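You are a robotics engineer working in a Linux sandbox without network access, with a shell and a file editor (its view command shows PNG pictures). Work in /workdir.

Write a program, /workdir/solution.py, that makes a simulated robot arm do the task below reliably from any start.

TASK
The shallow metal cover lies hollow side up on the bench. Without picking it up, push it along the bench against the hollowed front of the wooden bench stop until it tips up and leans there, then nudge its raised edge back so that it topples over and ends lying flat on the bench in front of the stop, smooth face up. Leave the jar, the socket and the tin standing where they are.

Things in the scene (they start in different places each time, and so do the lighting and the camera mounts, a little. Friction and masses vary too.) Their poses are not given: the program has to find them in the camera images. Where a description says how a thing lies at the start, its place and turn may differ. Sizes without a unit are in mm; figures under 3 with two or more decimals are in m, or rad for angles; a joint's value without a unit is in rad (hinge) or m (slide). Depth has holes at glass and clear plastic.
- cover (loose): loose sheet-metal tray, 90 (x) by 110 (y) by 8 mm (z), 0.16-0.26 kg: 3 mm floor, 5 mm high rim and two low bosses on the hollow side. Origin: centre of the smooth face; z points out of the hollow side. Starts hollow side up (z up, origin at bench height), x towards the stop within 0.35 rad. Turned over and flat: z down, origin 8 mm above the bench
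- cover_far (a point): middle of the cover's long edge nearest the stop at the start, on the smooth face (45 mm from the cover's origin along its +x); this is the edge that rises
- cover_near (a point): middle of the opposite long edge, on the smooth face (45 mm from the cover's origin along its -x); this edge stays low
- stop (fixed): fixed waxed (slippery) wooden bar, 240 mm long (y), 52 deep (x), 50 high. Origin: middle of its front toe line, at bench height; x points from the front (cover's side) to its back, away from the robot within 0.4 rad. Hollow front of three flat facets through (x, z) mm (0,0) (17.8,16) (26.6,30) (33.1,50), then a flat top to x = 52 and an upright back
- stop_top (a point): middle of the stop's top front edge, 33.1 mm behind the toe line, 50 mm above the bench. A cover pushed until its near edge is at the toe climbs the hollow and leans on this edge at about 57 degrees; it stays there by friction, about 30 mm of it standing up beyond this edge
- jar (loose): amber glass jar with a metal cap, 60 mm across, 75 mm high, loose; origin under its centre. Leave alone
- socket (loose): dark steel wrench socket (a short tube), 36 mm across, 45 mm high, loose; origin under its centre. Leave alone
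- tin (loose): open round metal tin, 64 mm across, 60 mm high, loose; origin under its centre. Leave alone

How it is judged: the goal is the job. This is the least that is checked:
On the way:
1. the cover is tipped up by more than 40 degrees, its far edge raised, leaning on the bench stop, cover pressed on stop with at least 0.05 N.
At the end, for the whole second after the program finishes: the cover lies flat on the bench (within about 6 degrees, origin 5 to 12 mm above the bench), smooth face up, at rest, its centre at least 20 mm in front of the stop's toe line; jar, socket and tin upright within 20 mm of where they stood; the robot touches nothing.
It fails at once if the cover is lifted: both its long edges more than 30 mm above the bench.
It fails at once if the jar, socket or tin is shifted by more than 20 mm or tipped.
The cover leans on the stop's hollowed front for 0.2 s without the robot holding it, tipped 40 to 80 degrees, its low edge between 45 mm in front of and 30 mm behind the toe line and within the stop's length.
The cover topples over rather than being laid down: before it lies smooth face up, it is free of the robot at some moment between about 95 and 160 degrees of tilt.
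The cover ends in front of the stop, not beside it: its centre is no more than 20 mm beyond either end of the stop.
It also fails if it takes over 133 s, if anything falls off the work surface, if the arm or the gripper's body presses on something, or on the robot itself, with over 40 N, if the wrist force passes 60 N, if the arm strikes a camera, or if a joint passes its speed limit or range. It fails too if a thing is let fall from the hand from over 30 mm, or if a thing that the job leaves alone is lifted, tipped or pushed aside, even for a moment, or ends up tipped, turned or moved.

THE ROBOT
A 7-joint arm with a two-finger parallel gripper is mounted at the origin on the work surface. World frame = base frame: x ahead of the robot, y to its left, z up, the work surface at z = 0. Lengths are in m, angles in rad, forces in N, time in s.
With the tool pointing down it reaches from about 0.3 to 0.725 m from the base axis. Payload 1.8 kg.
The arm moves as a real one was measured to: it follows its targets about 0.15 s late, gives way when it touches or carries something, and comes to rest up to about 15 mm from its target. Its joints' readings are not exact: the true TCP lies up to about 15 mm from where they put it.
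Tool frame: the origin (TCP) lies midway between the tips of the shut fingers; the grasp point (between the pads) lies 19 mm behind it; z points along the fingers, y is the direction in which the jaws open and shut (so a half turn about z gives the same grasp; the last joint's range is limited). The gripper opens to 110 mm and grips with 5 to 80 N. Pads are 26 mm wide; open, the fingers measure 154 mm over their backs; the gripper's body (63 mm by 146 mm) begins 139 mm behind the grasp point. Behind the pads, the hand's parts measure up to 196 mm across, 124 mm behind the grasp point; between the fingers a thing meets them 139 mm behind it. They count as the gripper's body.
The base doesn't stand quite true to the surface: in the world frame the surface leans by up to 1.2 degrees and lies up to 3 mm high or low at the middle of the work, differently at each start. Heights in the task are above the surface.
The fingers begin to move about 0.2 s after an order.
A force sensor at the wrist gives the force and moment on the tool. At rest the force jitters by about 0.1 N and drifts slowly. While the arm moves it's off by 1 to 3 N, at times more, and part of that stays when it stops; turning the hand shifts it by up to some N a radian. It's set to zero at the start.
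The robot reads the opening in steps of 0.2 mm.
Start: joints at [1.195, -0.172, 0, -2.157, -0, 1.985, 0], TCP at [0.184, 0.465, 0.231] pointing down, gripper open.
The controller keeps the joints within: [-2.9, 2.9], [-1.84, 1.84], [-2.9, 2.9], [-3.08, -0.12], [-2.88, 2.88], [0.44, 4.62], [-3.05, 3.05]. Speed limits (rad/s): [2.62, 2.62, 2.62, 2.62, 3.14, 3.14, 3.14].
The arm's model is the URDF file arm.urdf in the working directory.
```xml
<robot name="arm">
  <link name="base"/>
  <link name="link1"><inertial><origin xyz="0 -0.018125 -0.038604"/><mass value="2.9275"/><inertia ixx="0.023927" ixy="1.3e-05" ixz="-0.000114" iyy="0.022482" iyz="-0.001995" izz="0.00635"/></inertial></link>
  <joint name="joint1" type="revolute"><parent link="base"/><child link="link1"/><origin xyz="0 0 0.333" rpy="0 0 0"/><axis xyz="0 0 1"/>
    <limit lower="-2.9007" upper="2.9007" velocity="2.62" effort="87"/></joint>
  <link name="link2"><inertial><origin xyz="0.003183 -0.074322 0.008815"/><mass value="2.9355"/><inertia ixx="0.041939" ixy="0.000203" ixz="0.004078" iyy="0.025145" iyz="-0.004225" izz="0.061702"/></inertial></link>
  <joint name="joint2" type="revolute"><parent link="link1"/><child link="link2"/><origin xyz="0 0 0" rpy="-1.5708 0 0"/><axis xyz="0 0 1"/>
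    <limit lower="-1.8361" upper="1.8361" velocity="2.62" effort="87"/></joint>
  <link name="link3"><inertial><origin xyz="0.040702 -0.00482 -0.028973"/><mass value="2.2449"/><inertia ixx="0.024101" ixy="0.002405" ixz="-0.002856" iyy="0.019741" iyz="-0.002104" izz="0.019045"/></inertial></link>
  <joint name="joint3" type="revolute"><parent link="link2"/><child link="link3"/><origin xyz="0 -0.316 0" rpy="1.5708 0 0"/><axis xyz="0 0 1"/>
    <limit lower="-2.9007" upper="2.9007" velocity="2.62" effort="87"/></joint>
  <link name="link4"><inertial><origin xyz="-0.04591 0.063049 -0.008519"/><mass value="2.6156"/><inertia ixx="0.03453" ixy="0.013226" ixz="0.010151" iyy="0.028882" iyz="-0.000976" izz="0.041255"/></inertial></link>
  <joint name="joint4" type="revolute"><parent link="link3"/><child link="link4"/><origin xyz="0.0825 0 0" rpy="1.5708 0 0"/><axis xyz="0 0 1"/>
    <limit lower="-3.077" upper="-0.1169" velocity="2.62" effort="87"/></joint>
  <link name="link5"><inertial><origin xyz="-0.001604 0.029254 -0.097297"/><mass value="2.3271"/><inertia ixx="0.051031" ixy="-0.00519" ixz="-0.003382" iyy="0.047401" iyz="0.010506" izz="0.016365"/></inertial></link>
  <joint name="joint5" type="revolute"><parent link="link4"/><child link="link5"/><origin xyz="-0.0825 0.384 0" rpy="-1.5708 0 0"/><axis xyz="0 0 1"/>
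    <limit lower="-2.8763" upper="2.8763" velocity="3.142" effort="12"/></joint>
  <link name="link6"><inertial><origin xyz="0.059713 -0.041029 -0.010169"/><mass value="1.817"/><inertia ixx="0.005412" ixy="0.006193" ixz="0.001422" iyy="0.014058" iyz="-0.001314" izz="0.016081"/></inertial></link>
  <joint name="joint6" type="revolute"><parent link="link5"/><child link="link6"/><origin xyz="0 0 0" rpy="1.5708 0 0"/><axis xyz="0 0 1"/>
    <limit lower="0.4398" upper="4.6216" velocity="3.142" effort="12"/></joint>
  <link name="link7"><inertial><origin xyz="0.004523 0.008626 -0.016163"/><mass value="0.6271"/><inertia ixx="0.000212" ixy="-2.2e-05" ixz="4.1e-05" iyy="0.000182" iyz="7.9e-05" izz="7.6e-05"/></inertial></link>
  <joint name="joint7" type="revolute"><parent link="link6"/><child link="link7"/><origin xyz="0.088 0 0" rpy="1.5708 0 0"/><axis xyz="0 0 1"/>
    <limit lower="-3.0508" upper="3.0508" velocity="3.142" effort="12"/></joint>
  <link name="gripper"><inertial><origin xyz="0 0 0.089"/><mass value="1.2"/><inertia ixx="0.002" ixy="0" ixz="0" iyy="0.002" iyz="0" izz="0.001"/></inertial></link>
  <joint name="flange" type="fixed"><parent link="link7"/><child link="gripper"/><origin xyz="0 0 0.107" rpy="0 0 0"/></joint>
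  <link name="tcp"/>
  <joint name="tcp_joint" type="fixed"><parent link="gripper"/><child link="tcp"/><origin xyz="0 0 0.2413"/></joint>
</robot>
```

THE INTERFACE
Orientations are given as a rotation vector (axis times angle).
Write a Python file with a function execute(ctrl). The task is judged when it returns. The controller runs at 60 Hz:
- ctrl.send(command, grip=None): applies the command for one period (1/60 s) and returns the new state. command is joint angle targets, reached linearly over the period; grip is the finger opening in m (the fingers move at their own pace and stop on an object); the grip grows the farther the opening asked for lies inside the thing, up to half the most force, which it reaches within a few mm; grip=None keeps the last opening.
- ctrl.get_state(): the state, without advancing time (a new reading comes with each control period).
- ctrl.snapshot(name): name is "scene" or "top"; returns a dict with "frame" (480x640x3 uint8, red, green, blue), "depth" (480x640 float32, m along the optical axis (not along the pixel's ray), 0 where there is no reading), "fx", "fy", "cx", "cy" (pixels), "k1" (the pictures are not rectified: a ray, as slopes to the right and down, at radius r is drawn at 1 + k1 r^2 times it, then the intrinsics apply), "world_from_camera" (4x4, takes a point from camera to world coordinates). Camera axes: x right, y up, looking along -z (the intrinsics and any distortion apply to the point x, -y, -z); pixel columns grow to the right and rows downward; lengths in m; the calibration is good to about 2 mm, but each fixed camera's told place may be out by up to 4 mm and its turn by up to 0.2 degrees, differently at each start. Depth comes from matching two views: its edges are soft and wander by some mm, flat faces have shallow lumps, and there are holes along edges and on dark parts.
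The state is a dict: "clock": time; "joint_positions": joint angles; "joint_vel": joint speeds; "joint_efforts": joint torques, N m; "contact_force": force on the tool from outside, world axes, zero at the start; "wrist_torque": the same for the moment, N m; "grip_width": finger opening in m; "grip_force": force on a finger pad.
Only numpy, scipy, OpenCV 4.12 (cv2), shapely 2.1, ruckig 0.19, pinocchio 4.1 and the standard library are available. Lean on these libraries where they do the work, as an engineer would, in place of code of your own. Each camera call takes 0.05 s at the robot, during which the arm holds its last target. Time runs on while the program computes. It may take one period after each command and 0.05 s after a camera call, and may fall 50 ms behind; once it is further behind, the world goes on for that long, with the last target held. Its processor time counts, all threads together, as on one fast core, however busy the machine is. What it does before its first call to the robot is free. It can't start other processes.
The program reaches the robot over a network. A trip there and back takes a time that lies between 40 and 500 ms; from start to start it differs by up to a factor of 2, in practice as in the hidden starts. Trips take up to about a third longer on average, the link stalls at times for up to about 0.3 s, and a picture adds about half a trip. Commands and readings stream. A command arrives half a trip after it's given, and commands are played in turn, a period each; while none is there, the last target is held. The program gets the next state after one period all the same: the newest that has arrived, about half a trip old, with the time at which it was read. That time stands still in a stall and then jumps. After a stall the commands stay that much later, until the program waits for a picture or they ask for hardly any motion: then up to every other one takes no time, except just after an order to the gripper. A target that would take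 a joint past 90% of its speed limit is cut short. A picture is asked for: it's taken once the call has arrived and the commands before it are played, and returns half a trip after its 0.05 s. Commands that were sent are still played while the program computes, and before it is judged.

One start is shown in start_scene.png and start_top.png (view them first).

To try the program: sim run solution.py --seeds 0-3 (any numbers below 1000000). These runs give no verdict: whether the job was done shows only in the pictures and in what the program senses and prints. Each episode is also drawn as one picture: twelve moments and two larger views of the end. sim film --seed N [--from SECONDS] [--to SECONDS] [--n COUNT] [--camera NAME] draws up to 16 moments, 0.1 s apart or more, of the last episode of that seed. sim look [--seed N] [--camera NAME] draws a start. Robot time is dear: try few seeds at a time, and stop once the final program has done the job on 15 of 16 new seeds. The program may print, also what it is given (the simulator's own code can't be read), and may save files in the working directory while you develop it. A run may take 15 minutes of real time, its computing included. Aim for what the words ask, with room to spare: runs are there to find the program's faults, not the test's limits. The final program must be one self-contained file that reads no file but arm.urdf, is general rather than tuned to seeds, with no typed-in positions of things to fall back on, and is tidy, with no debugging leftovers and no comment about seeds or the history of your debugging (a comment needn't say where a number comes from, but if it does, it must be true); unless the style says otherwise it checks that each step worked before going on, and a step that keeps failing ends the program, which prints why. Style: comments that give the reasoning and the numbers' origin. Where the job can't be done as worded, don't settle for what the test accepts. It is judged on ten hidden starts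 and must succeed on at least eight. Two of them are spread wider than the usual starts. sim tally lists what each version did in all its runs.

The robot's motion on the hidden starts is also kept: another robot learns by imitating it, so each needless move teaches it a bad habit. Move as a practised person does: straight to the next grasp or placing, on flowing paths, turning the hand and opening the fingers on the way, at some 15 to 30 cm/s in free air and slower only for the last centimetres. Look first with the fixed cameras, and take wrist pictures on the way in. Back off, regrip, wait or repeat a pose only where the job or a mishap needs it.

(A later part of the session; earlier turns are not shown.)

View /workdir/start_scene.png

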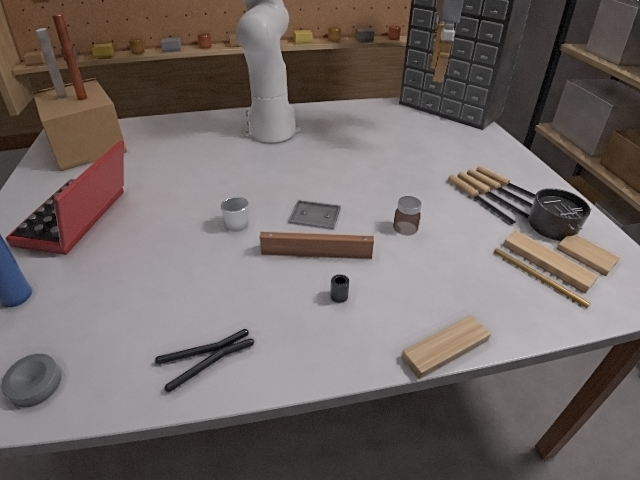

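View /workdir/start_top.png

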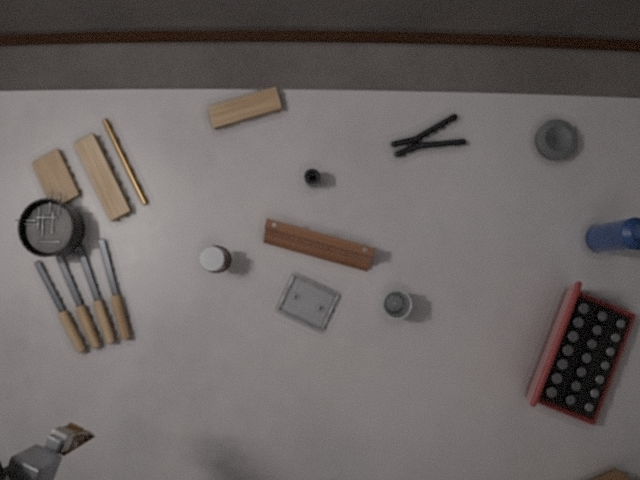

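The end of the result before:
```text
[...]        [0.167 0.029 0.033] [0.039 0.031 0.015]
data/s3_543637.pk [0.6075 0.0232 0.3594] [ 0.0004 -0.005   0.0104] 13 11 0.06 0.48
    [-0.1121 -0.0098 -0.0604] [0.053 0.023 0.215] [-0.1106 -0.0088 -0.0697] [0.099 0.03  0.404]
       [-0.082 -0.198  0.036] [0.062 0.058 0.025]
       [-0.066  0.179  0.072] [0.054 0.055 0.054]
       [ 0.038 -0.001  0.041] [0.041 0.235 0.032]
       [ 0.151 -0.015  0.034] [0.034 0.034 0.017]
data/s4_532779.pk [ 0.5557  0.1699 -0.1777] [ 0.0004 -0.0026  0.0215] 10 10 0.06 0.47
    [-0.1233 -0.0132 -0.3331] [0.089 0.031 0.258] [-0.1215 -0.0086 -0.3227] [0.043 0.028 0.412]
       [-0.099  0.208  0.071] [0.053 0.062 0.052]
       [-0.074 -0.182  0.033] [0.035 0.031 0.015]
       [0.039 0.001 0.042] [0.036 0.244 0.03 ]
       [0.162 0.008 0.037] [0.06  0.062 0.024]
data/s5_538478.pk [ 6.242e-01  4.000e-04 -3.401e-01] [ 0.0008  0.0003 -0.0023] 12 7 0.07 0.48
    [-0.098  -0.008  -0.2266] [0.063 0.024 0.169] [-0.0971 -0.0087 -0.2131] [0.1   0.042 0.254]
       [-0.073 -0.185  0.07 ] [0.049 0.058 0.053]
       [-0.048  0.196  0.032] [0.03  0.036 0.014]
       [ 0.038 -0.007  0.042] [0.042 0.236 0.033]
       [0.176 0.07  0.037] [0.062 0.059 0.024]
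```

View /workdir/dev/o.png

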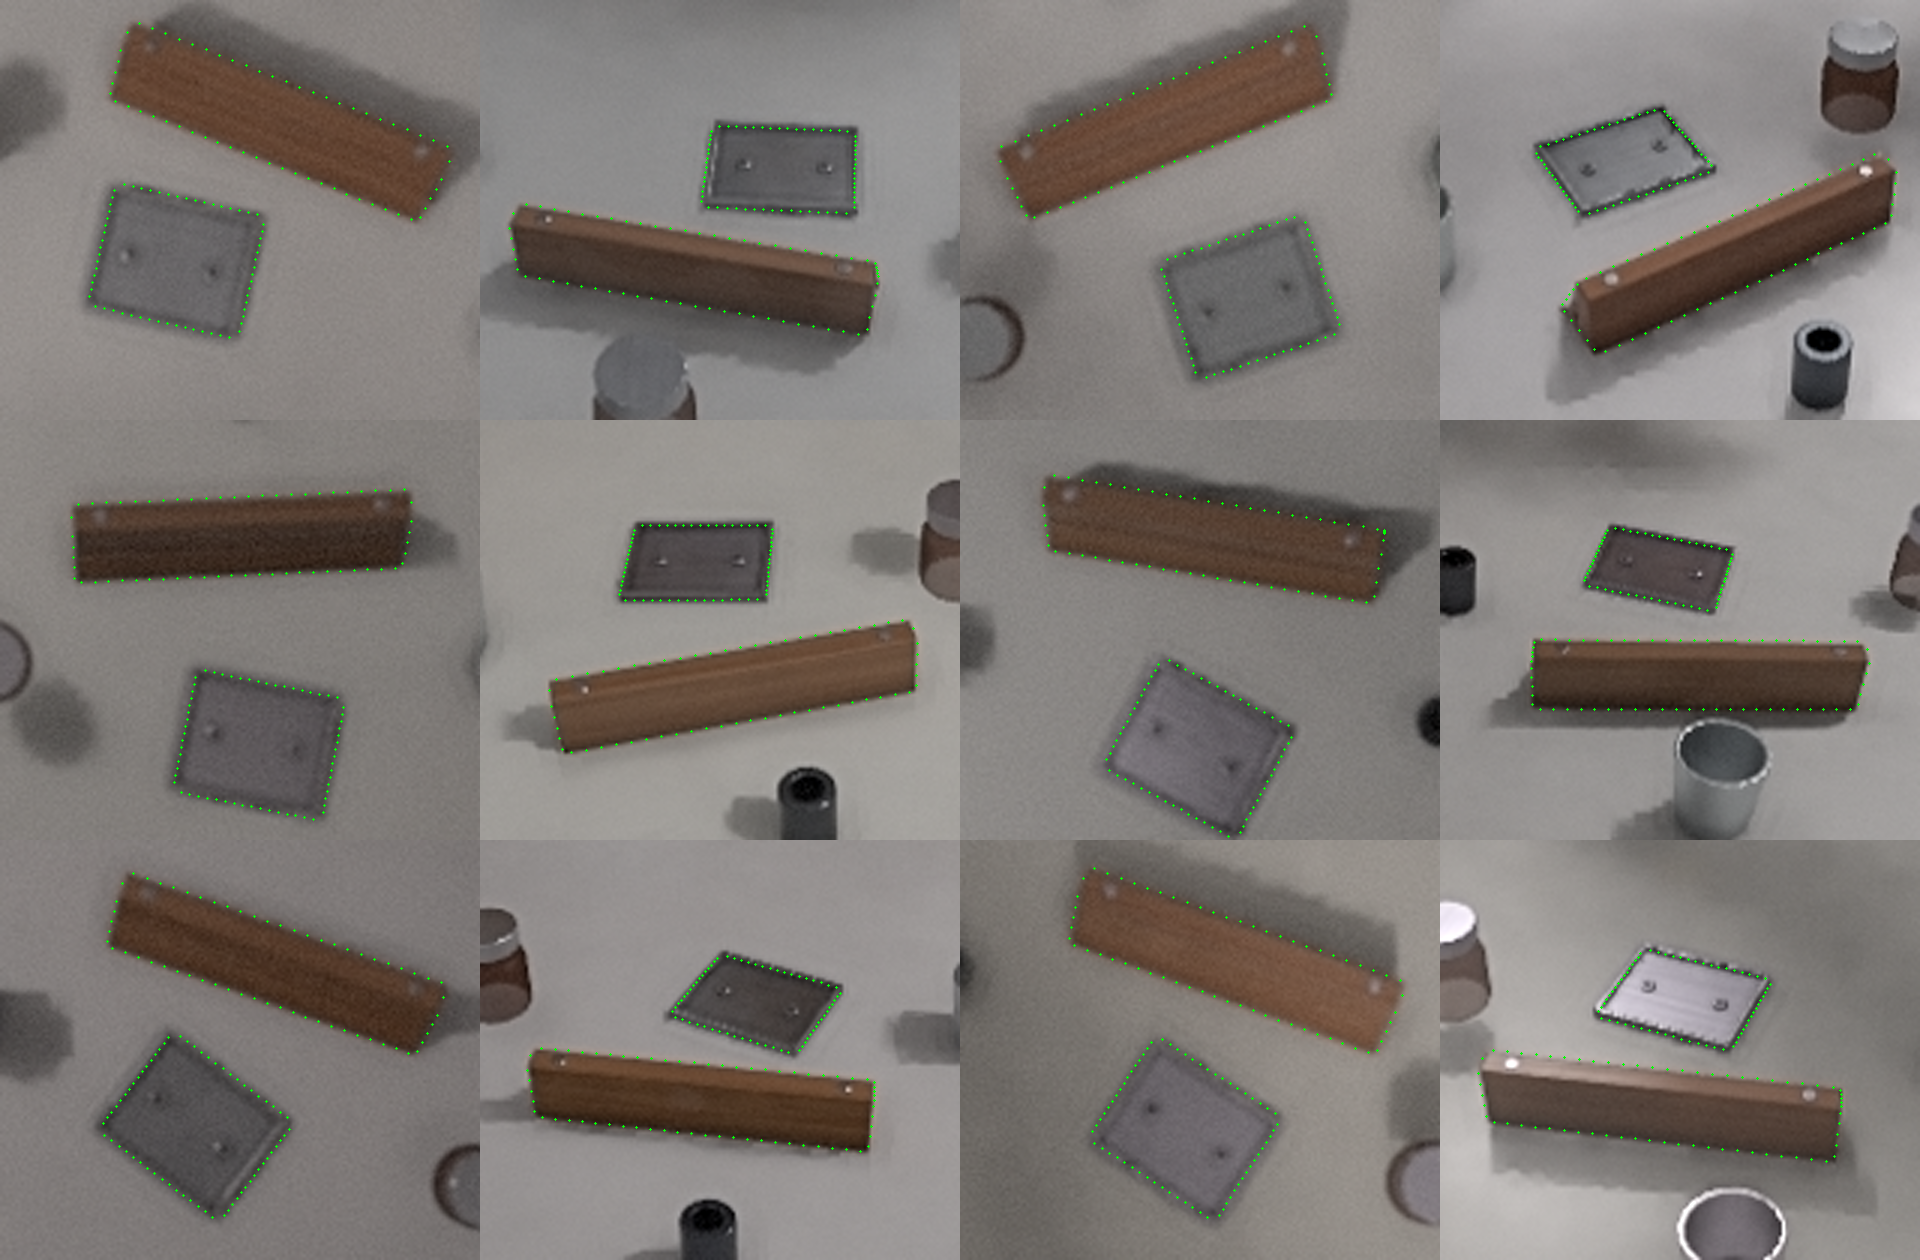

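```bash
cd /workdir; cat > dev/rec.py <<'E'
class Rec:
    def __init__(s,c): s.c=c; s.log=[]; s.shots=[]; s.marks=[]
    def send(s,q,grip=None):
        st=s.c.send(q,grip); s.log.append((np.array(q),st)); return st
    def get_state(s): return s.c.get_state()
    def snapshot(s,n):
        r=s.c.snapshot(n); s.shots.append((n,len(s.log),r,s.c.get_state())); return r
E
cat > dev/e1_body.py <<'E'
import pinocchio as pin, pickle
model=pin.buildModelFromUrdf('arm.urdf'); data=model.createData(); fid=model.getFrameId('tcp')
def fk(q):
    pin.framesForwardKinematics(model,data,q); return data.oMf[fid].homogeneous.copy()
def ik(T,q):
    for _ in range(4):
        C=fk(q); e=np.r_[T[:3,3]-C[:3,3],pin.log3(T[:3,:3]@C[:3,:3].T)]
        J=pin.computeFrameJacobian(model,data,q,fid,pin.LOCAL_WORLD_ALIGNED)
        J=np.vstack([J,np.eye(7)[2]]); q=q+np.linalg.solve(J,np.r_[e,-q[2]])
    return q
def execute(c0):
    c=Rec(c0); info={}
    try: run(c,info)
    finally: pickle.dump(dict(log=c.log,shots=c.shots,marks=c.marks,info=info),open('/workdir/data/e1.pk','wb'))
def run(c,info):
    top=View(c.snapshot('top')); c.snapshot('scene')
    B=find_bench(top); top.rebase(B); ps,_=find_stop(top); top.rebase(frame(*ps)); S=B@frame(*ps); info['S']=S
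    cov=find_cover(top)[0]; info['cov']=cov
    R=S[:3,:3]@np.diag([1,-1,-1.])
    def pose(p):
        T=np.eye(4);T[:3,:3]=R;T[:3,3]=move(S,p);return T
    st={'q':np.array([1.195, -0.172, 0, -2.157, -0, 1.985, 0])}
    def meas(s): return move(np.linalg.inv(S),fk(s['joint_positions'])[:3,3])
    def hold(t):
        for i in range(int(t*60)): s=c.send(st['q'])
        print('hold',len(c.log),(st['p']*1e3).round(1),(meas(s)*1e3).round(1),(s['contact_force']@S[:3,:3]).round(1),s['grip_width'])
        return s
    def line(p,v,stop=None,smooth=True):
        p0=st['p'];p=np.array(p);n=int(np.linalg.norm(p-p0)/v*60)+1
        for i in range(1,n+1):
            u=i/n; u=u*u*(3-2*u) if smooth else u
            st['p']=p0+u*(p-p0); st['q']=ik(pose(st['p']),st['q']); s=c.send(st['q'])
            if stop and stop(s['contact_force']@S[:3,:3]): print('stopped',len(c.log)); break
    p=np.array([cov[0]-.045-.05,cov[1],.035]); q0=st['q']; q1=ik(pose(p),ik(pose(p),np.array([0,.3,0,-2.3,0,2.6,0])))
    for i in range(1,181):
        u=i/180;u=u**3*(10-15*u+6*u*u); st['q']=q0+u*(q1-q0); c.send(st['q'],.06)
    st['p']=p; s=hold(.8); c.snapshot('scene'); c.snapshot('top')
    f0=s['contact_force']@S[:3,:3]
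    line([p[0],p[1],-.03],.012,lambda f:f[2]-f0[2]>4,False)
    s=hold(.8); c.snapshot('scene')
    line([-.04,p[1],st['p'][2]+.003],.04,lambda f:np.linalg.norm(f)>20)
    s=hold(.6); c.snapshot('scene');f0=s['contact_force']@S[:3,:3]
    line([.005,p[1],st['p'][2]],.012,lambda f:f[0]-f0[0]<-6,False)
    s=hold(.6); c.snapshot('scene')
    line(st['p']+[-.02,0,.005],.04); line([-.03,p[1],.12],.1); hold(.6); c.snapshot('scene'); c.snapshot('top')
    line([.085,p[1],.12],.1); line([.085,p[1],.07],.1); hold(.6); c.snapshot('scene'); c.snapshot('top')
E
cat dev/per.py dev/rec.py dev/e1_body.py > dev/e1.py; sim run dev/e1.py --seeds 1
```

```text
seed 1: ran (38.03 s, 0.47 s of it while the program computed)
  peaks (forces smoothed over 0.04 s; joint_speed as a share of its limit): {'wrist_N': 33.84, 'joint_speed': 0.32}
  printed:
    hold 228 [-207.1   -9.8   35. ] [-210.3   -6.5   34.9] [-0.5  0.2 -0. ] 0.060021000000000005
    stopped 421
    hold 469 [-207.1   -9.8   -3.5] [-210.5   -6.9    6.7] [-3.2  1.9 12.3] 0.060021000000000005
    stopped 550
    hold 586 [-166.1   -9.8   -2.7] [-190.8   -8.     6.5] [-18.4   0.3  24.1] 0.060021000000000005
    stopped 1324
    hold 1360 [-18.6  -9.8  -2.7] [-75.8  -8.9   8.5] [-27.1  -1.   20.8] 0.060021000000000005
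    hold 1498 [-30.   -9.8 120. ] [-26.4 -14.9 114.6] [-0.3 -0.2  0.1] 0.060021000000000005
    hold 1634 [85.  -9.8 70. ] [ 78.6 -11.5  71.6] [-0.9  0.  -1.2] 0.060021000000000005
seed 1 drawn, picture: /workdir/pics/film_7_1.png
1 run
```

View /workdir/pics/film_7_1.png

```bash
cd /workdir; cat > dev/plot.py <<'E'
import cv2,numpy as np
COL=[(255,0,0),(0,150,0),(0,0,255),(0,160,200),(200,0,200),(160,160,0),(0,0,0)]
def panel(series,title,W=1700,H=230):
    im=np.full((H,W,3),255,np.uint8)
    xs=np.concatenate([s[0] for s in series]);ys=np.concatenate([s[1] for s in series])
    x0,x1,y0,y1=xs.min(),xs.max(),ys.min(),ys.max()+1e-9
    def tk(a,b,n):
        s=10**np.floor(np.log10((b-a)/n)); s*=[k for k in(1,2,5,10) if (b-a)/(s*k)<=n][0]; return np.arange(np.ceil(a/s),np.floor(b/s)+1)*s
    X=lambda x:60+(x-x0)/(x1-x0)*(W-70);Y=lambda y:H-18-(y-y0)/(y1-y0)*(H-30)
    for t in tk(x0,x1,30): cv2.line(im,(int(X(t)),0),(int(X(t)),H-15),(225,)*3);cv2.putText(im,f'{t:g}',(int(X(t))-8,H-3),0,.4,(0,0,0))
    for t in tk(y0,y1,9): cv2.line(im,(55,int(Y(t))),(W,int(Y(t))),(225,)*3);cv2.putText(im,f'{t:.4g}',(2,int(Y(t))+4),0,.4,(0,0,0))
    for s,c in zip(series,COL*3): cv2.polylines(im,[np.c_[X(s[0]),Y(s[1])].astype(np.int32)],False,c,1,cv2.LINE_AA)
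    cv2.putText(im,title,(70,14),0,.5,(0,0,0));return im
def save(ps,f='dev/o.png'): cv2.imwrite(f,np.vstack(ps))
E
cat > dev/a1.py <<'E'
import sys; sys.path.insert(0,'dev')
from e1 import *; from plot import *
d=pickle.load(open('data/e1.pk','rb'));S=d['info']['S']
Qc=np.array([l[0] for l in d['log']]);Q=np.array([l[1]['joint_positions'] for l in d['log']]);F=np.array([l[1]['contact_force'] for l in d['log']])@S[:3,:3];t=np.array([l[1]['clock'] for l in d['log']])
Pc=np.array([move(np.linalg.inv(S),fk(q)[:3,3]) for q in Qc])*1e3;P=np.array([move(np.linalg.inv(S),fk(q)[:3,3]) for q in Q])*1e3
i=np.arange(len(Q));m=i>150
save([panel([(i[m],Pc[m,0]),(i[m],P[m,0])],'x'),panel([(i[m],np.minimum(Pc[m,2],40)),(i[m],np.minimum(P[m,2],40))],'z'),panel([(i,F[:,k]) for k in range(3)],'F'),panel([(i,t-i/60)],'clock-i'),
panel([(i[40:],np.clip((Qc[:-40,k]-Q[40:,k])*1e3,-60,60)) for k in range(7)],'qerr lag40'),panel([(i[:260],Qc[:260,0]),(i[:260],Q[:260,0])],'q1')])
print(S[:3,3],d['info']['cov'])
ims=[]
for n,k,s,st in d['shots'][2:]:
    v=View(s); c0=v.project(move(S,[-.07,0,.04])).round().astype(int)-[80,80]
    ims.append(cv2.resize(s['frame'][c0[1]:c0[1]+140,c0[0]:c0[0]+160,::-1],None,fx=4,fy=4,interpolation=cv2.INTER_CUBIC))
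cv2.imwrite('dev/o2.png',np.vstack([np.hstack(ims[i:i+3]) for i in(0,3,6)]))
E
python3 dev/a1.py
```

View /workdir/dev/o.png

View /workdir/dev/o2.png

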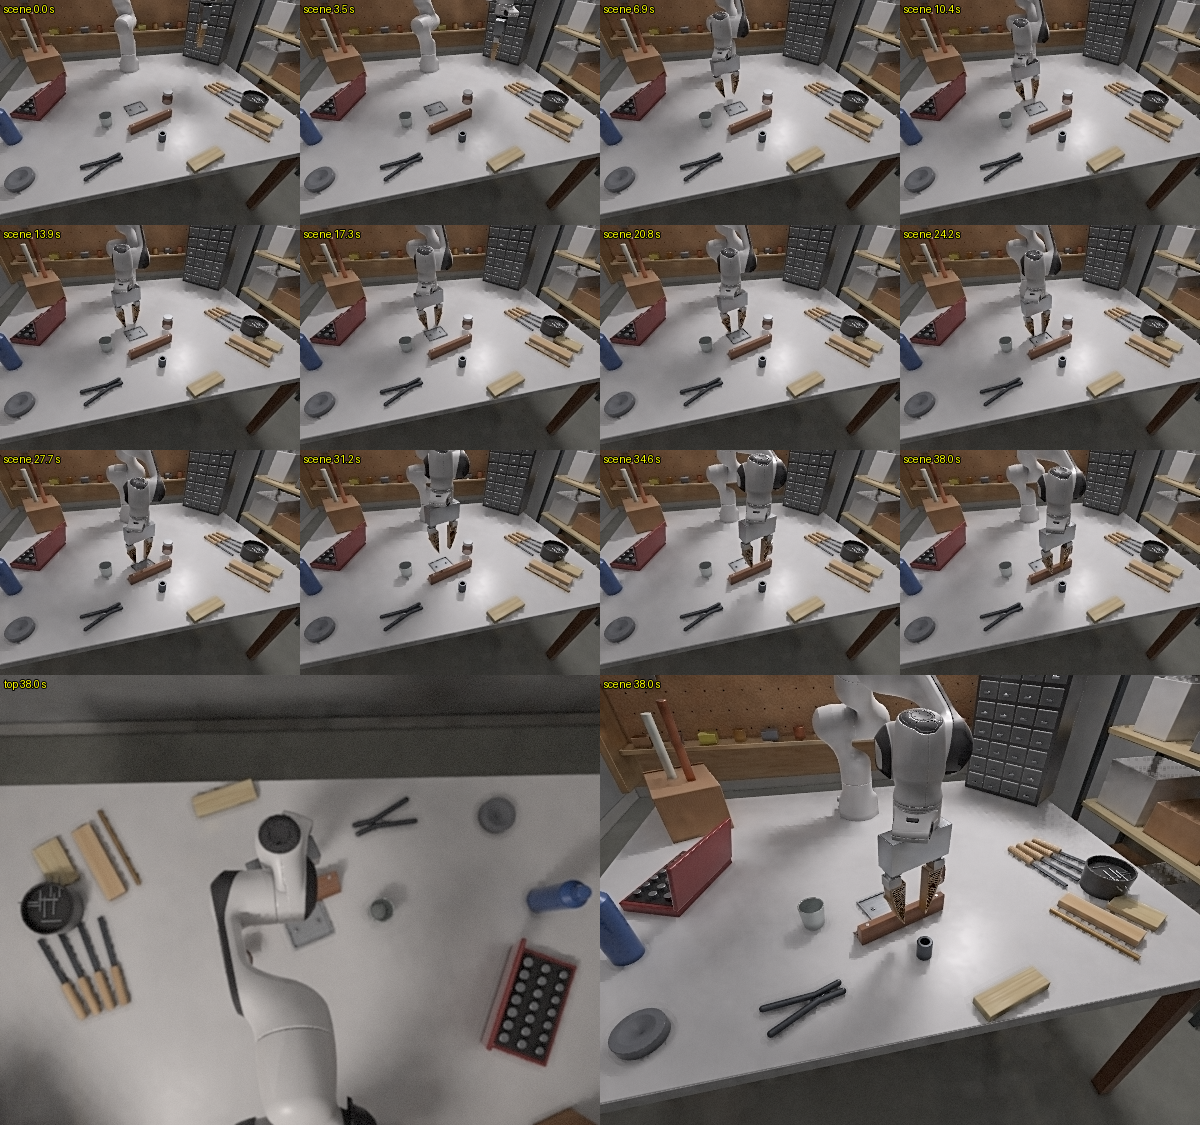

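```text
[ 0.60743231  0.02322419 -0.00062931] [-0.11211634 -0.00976741 -0.06037165]
```

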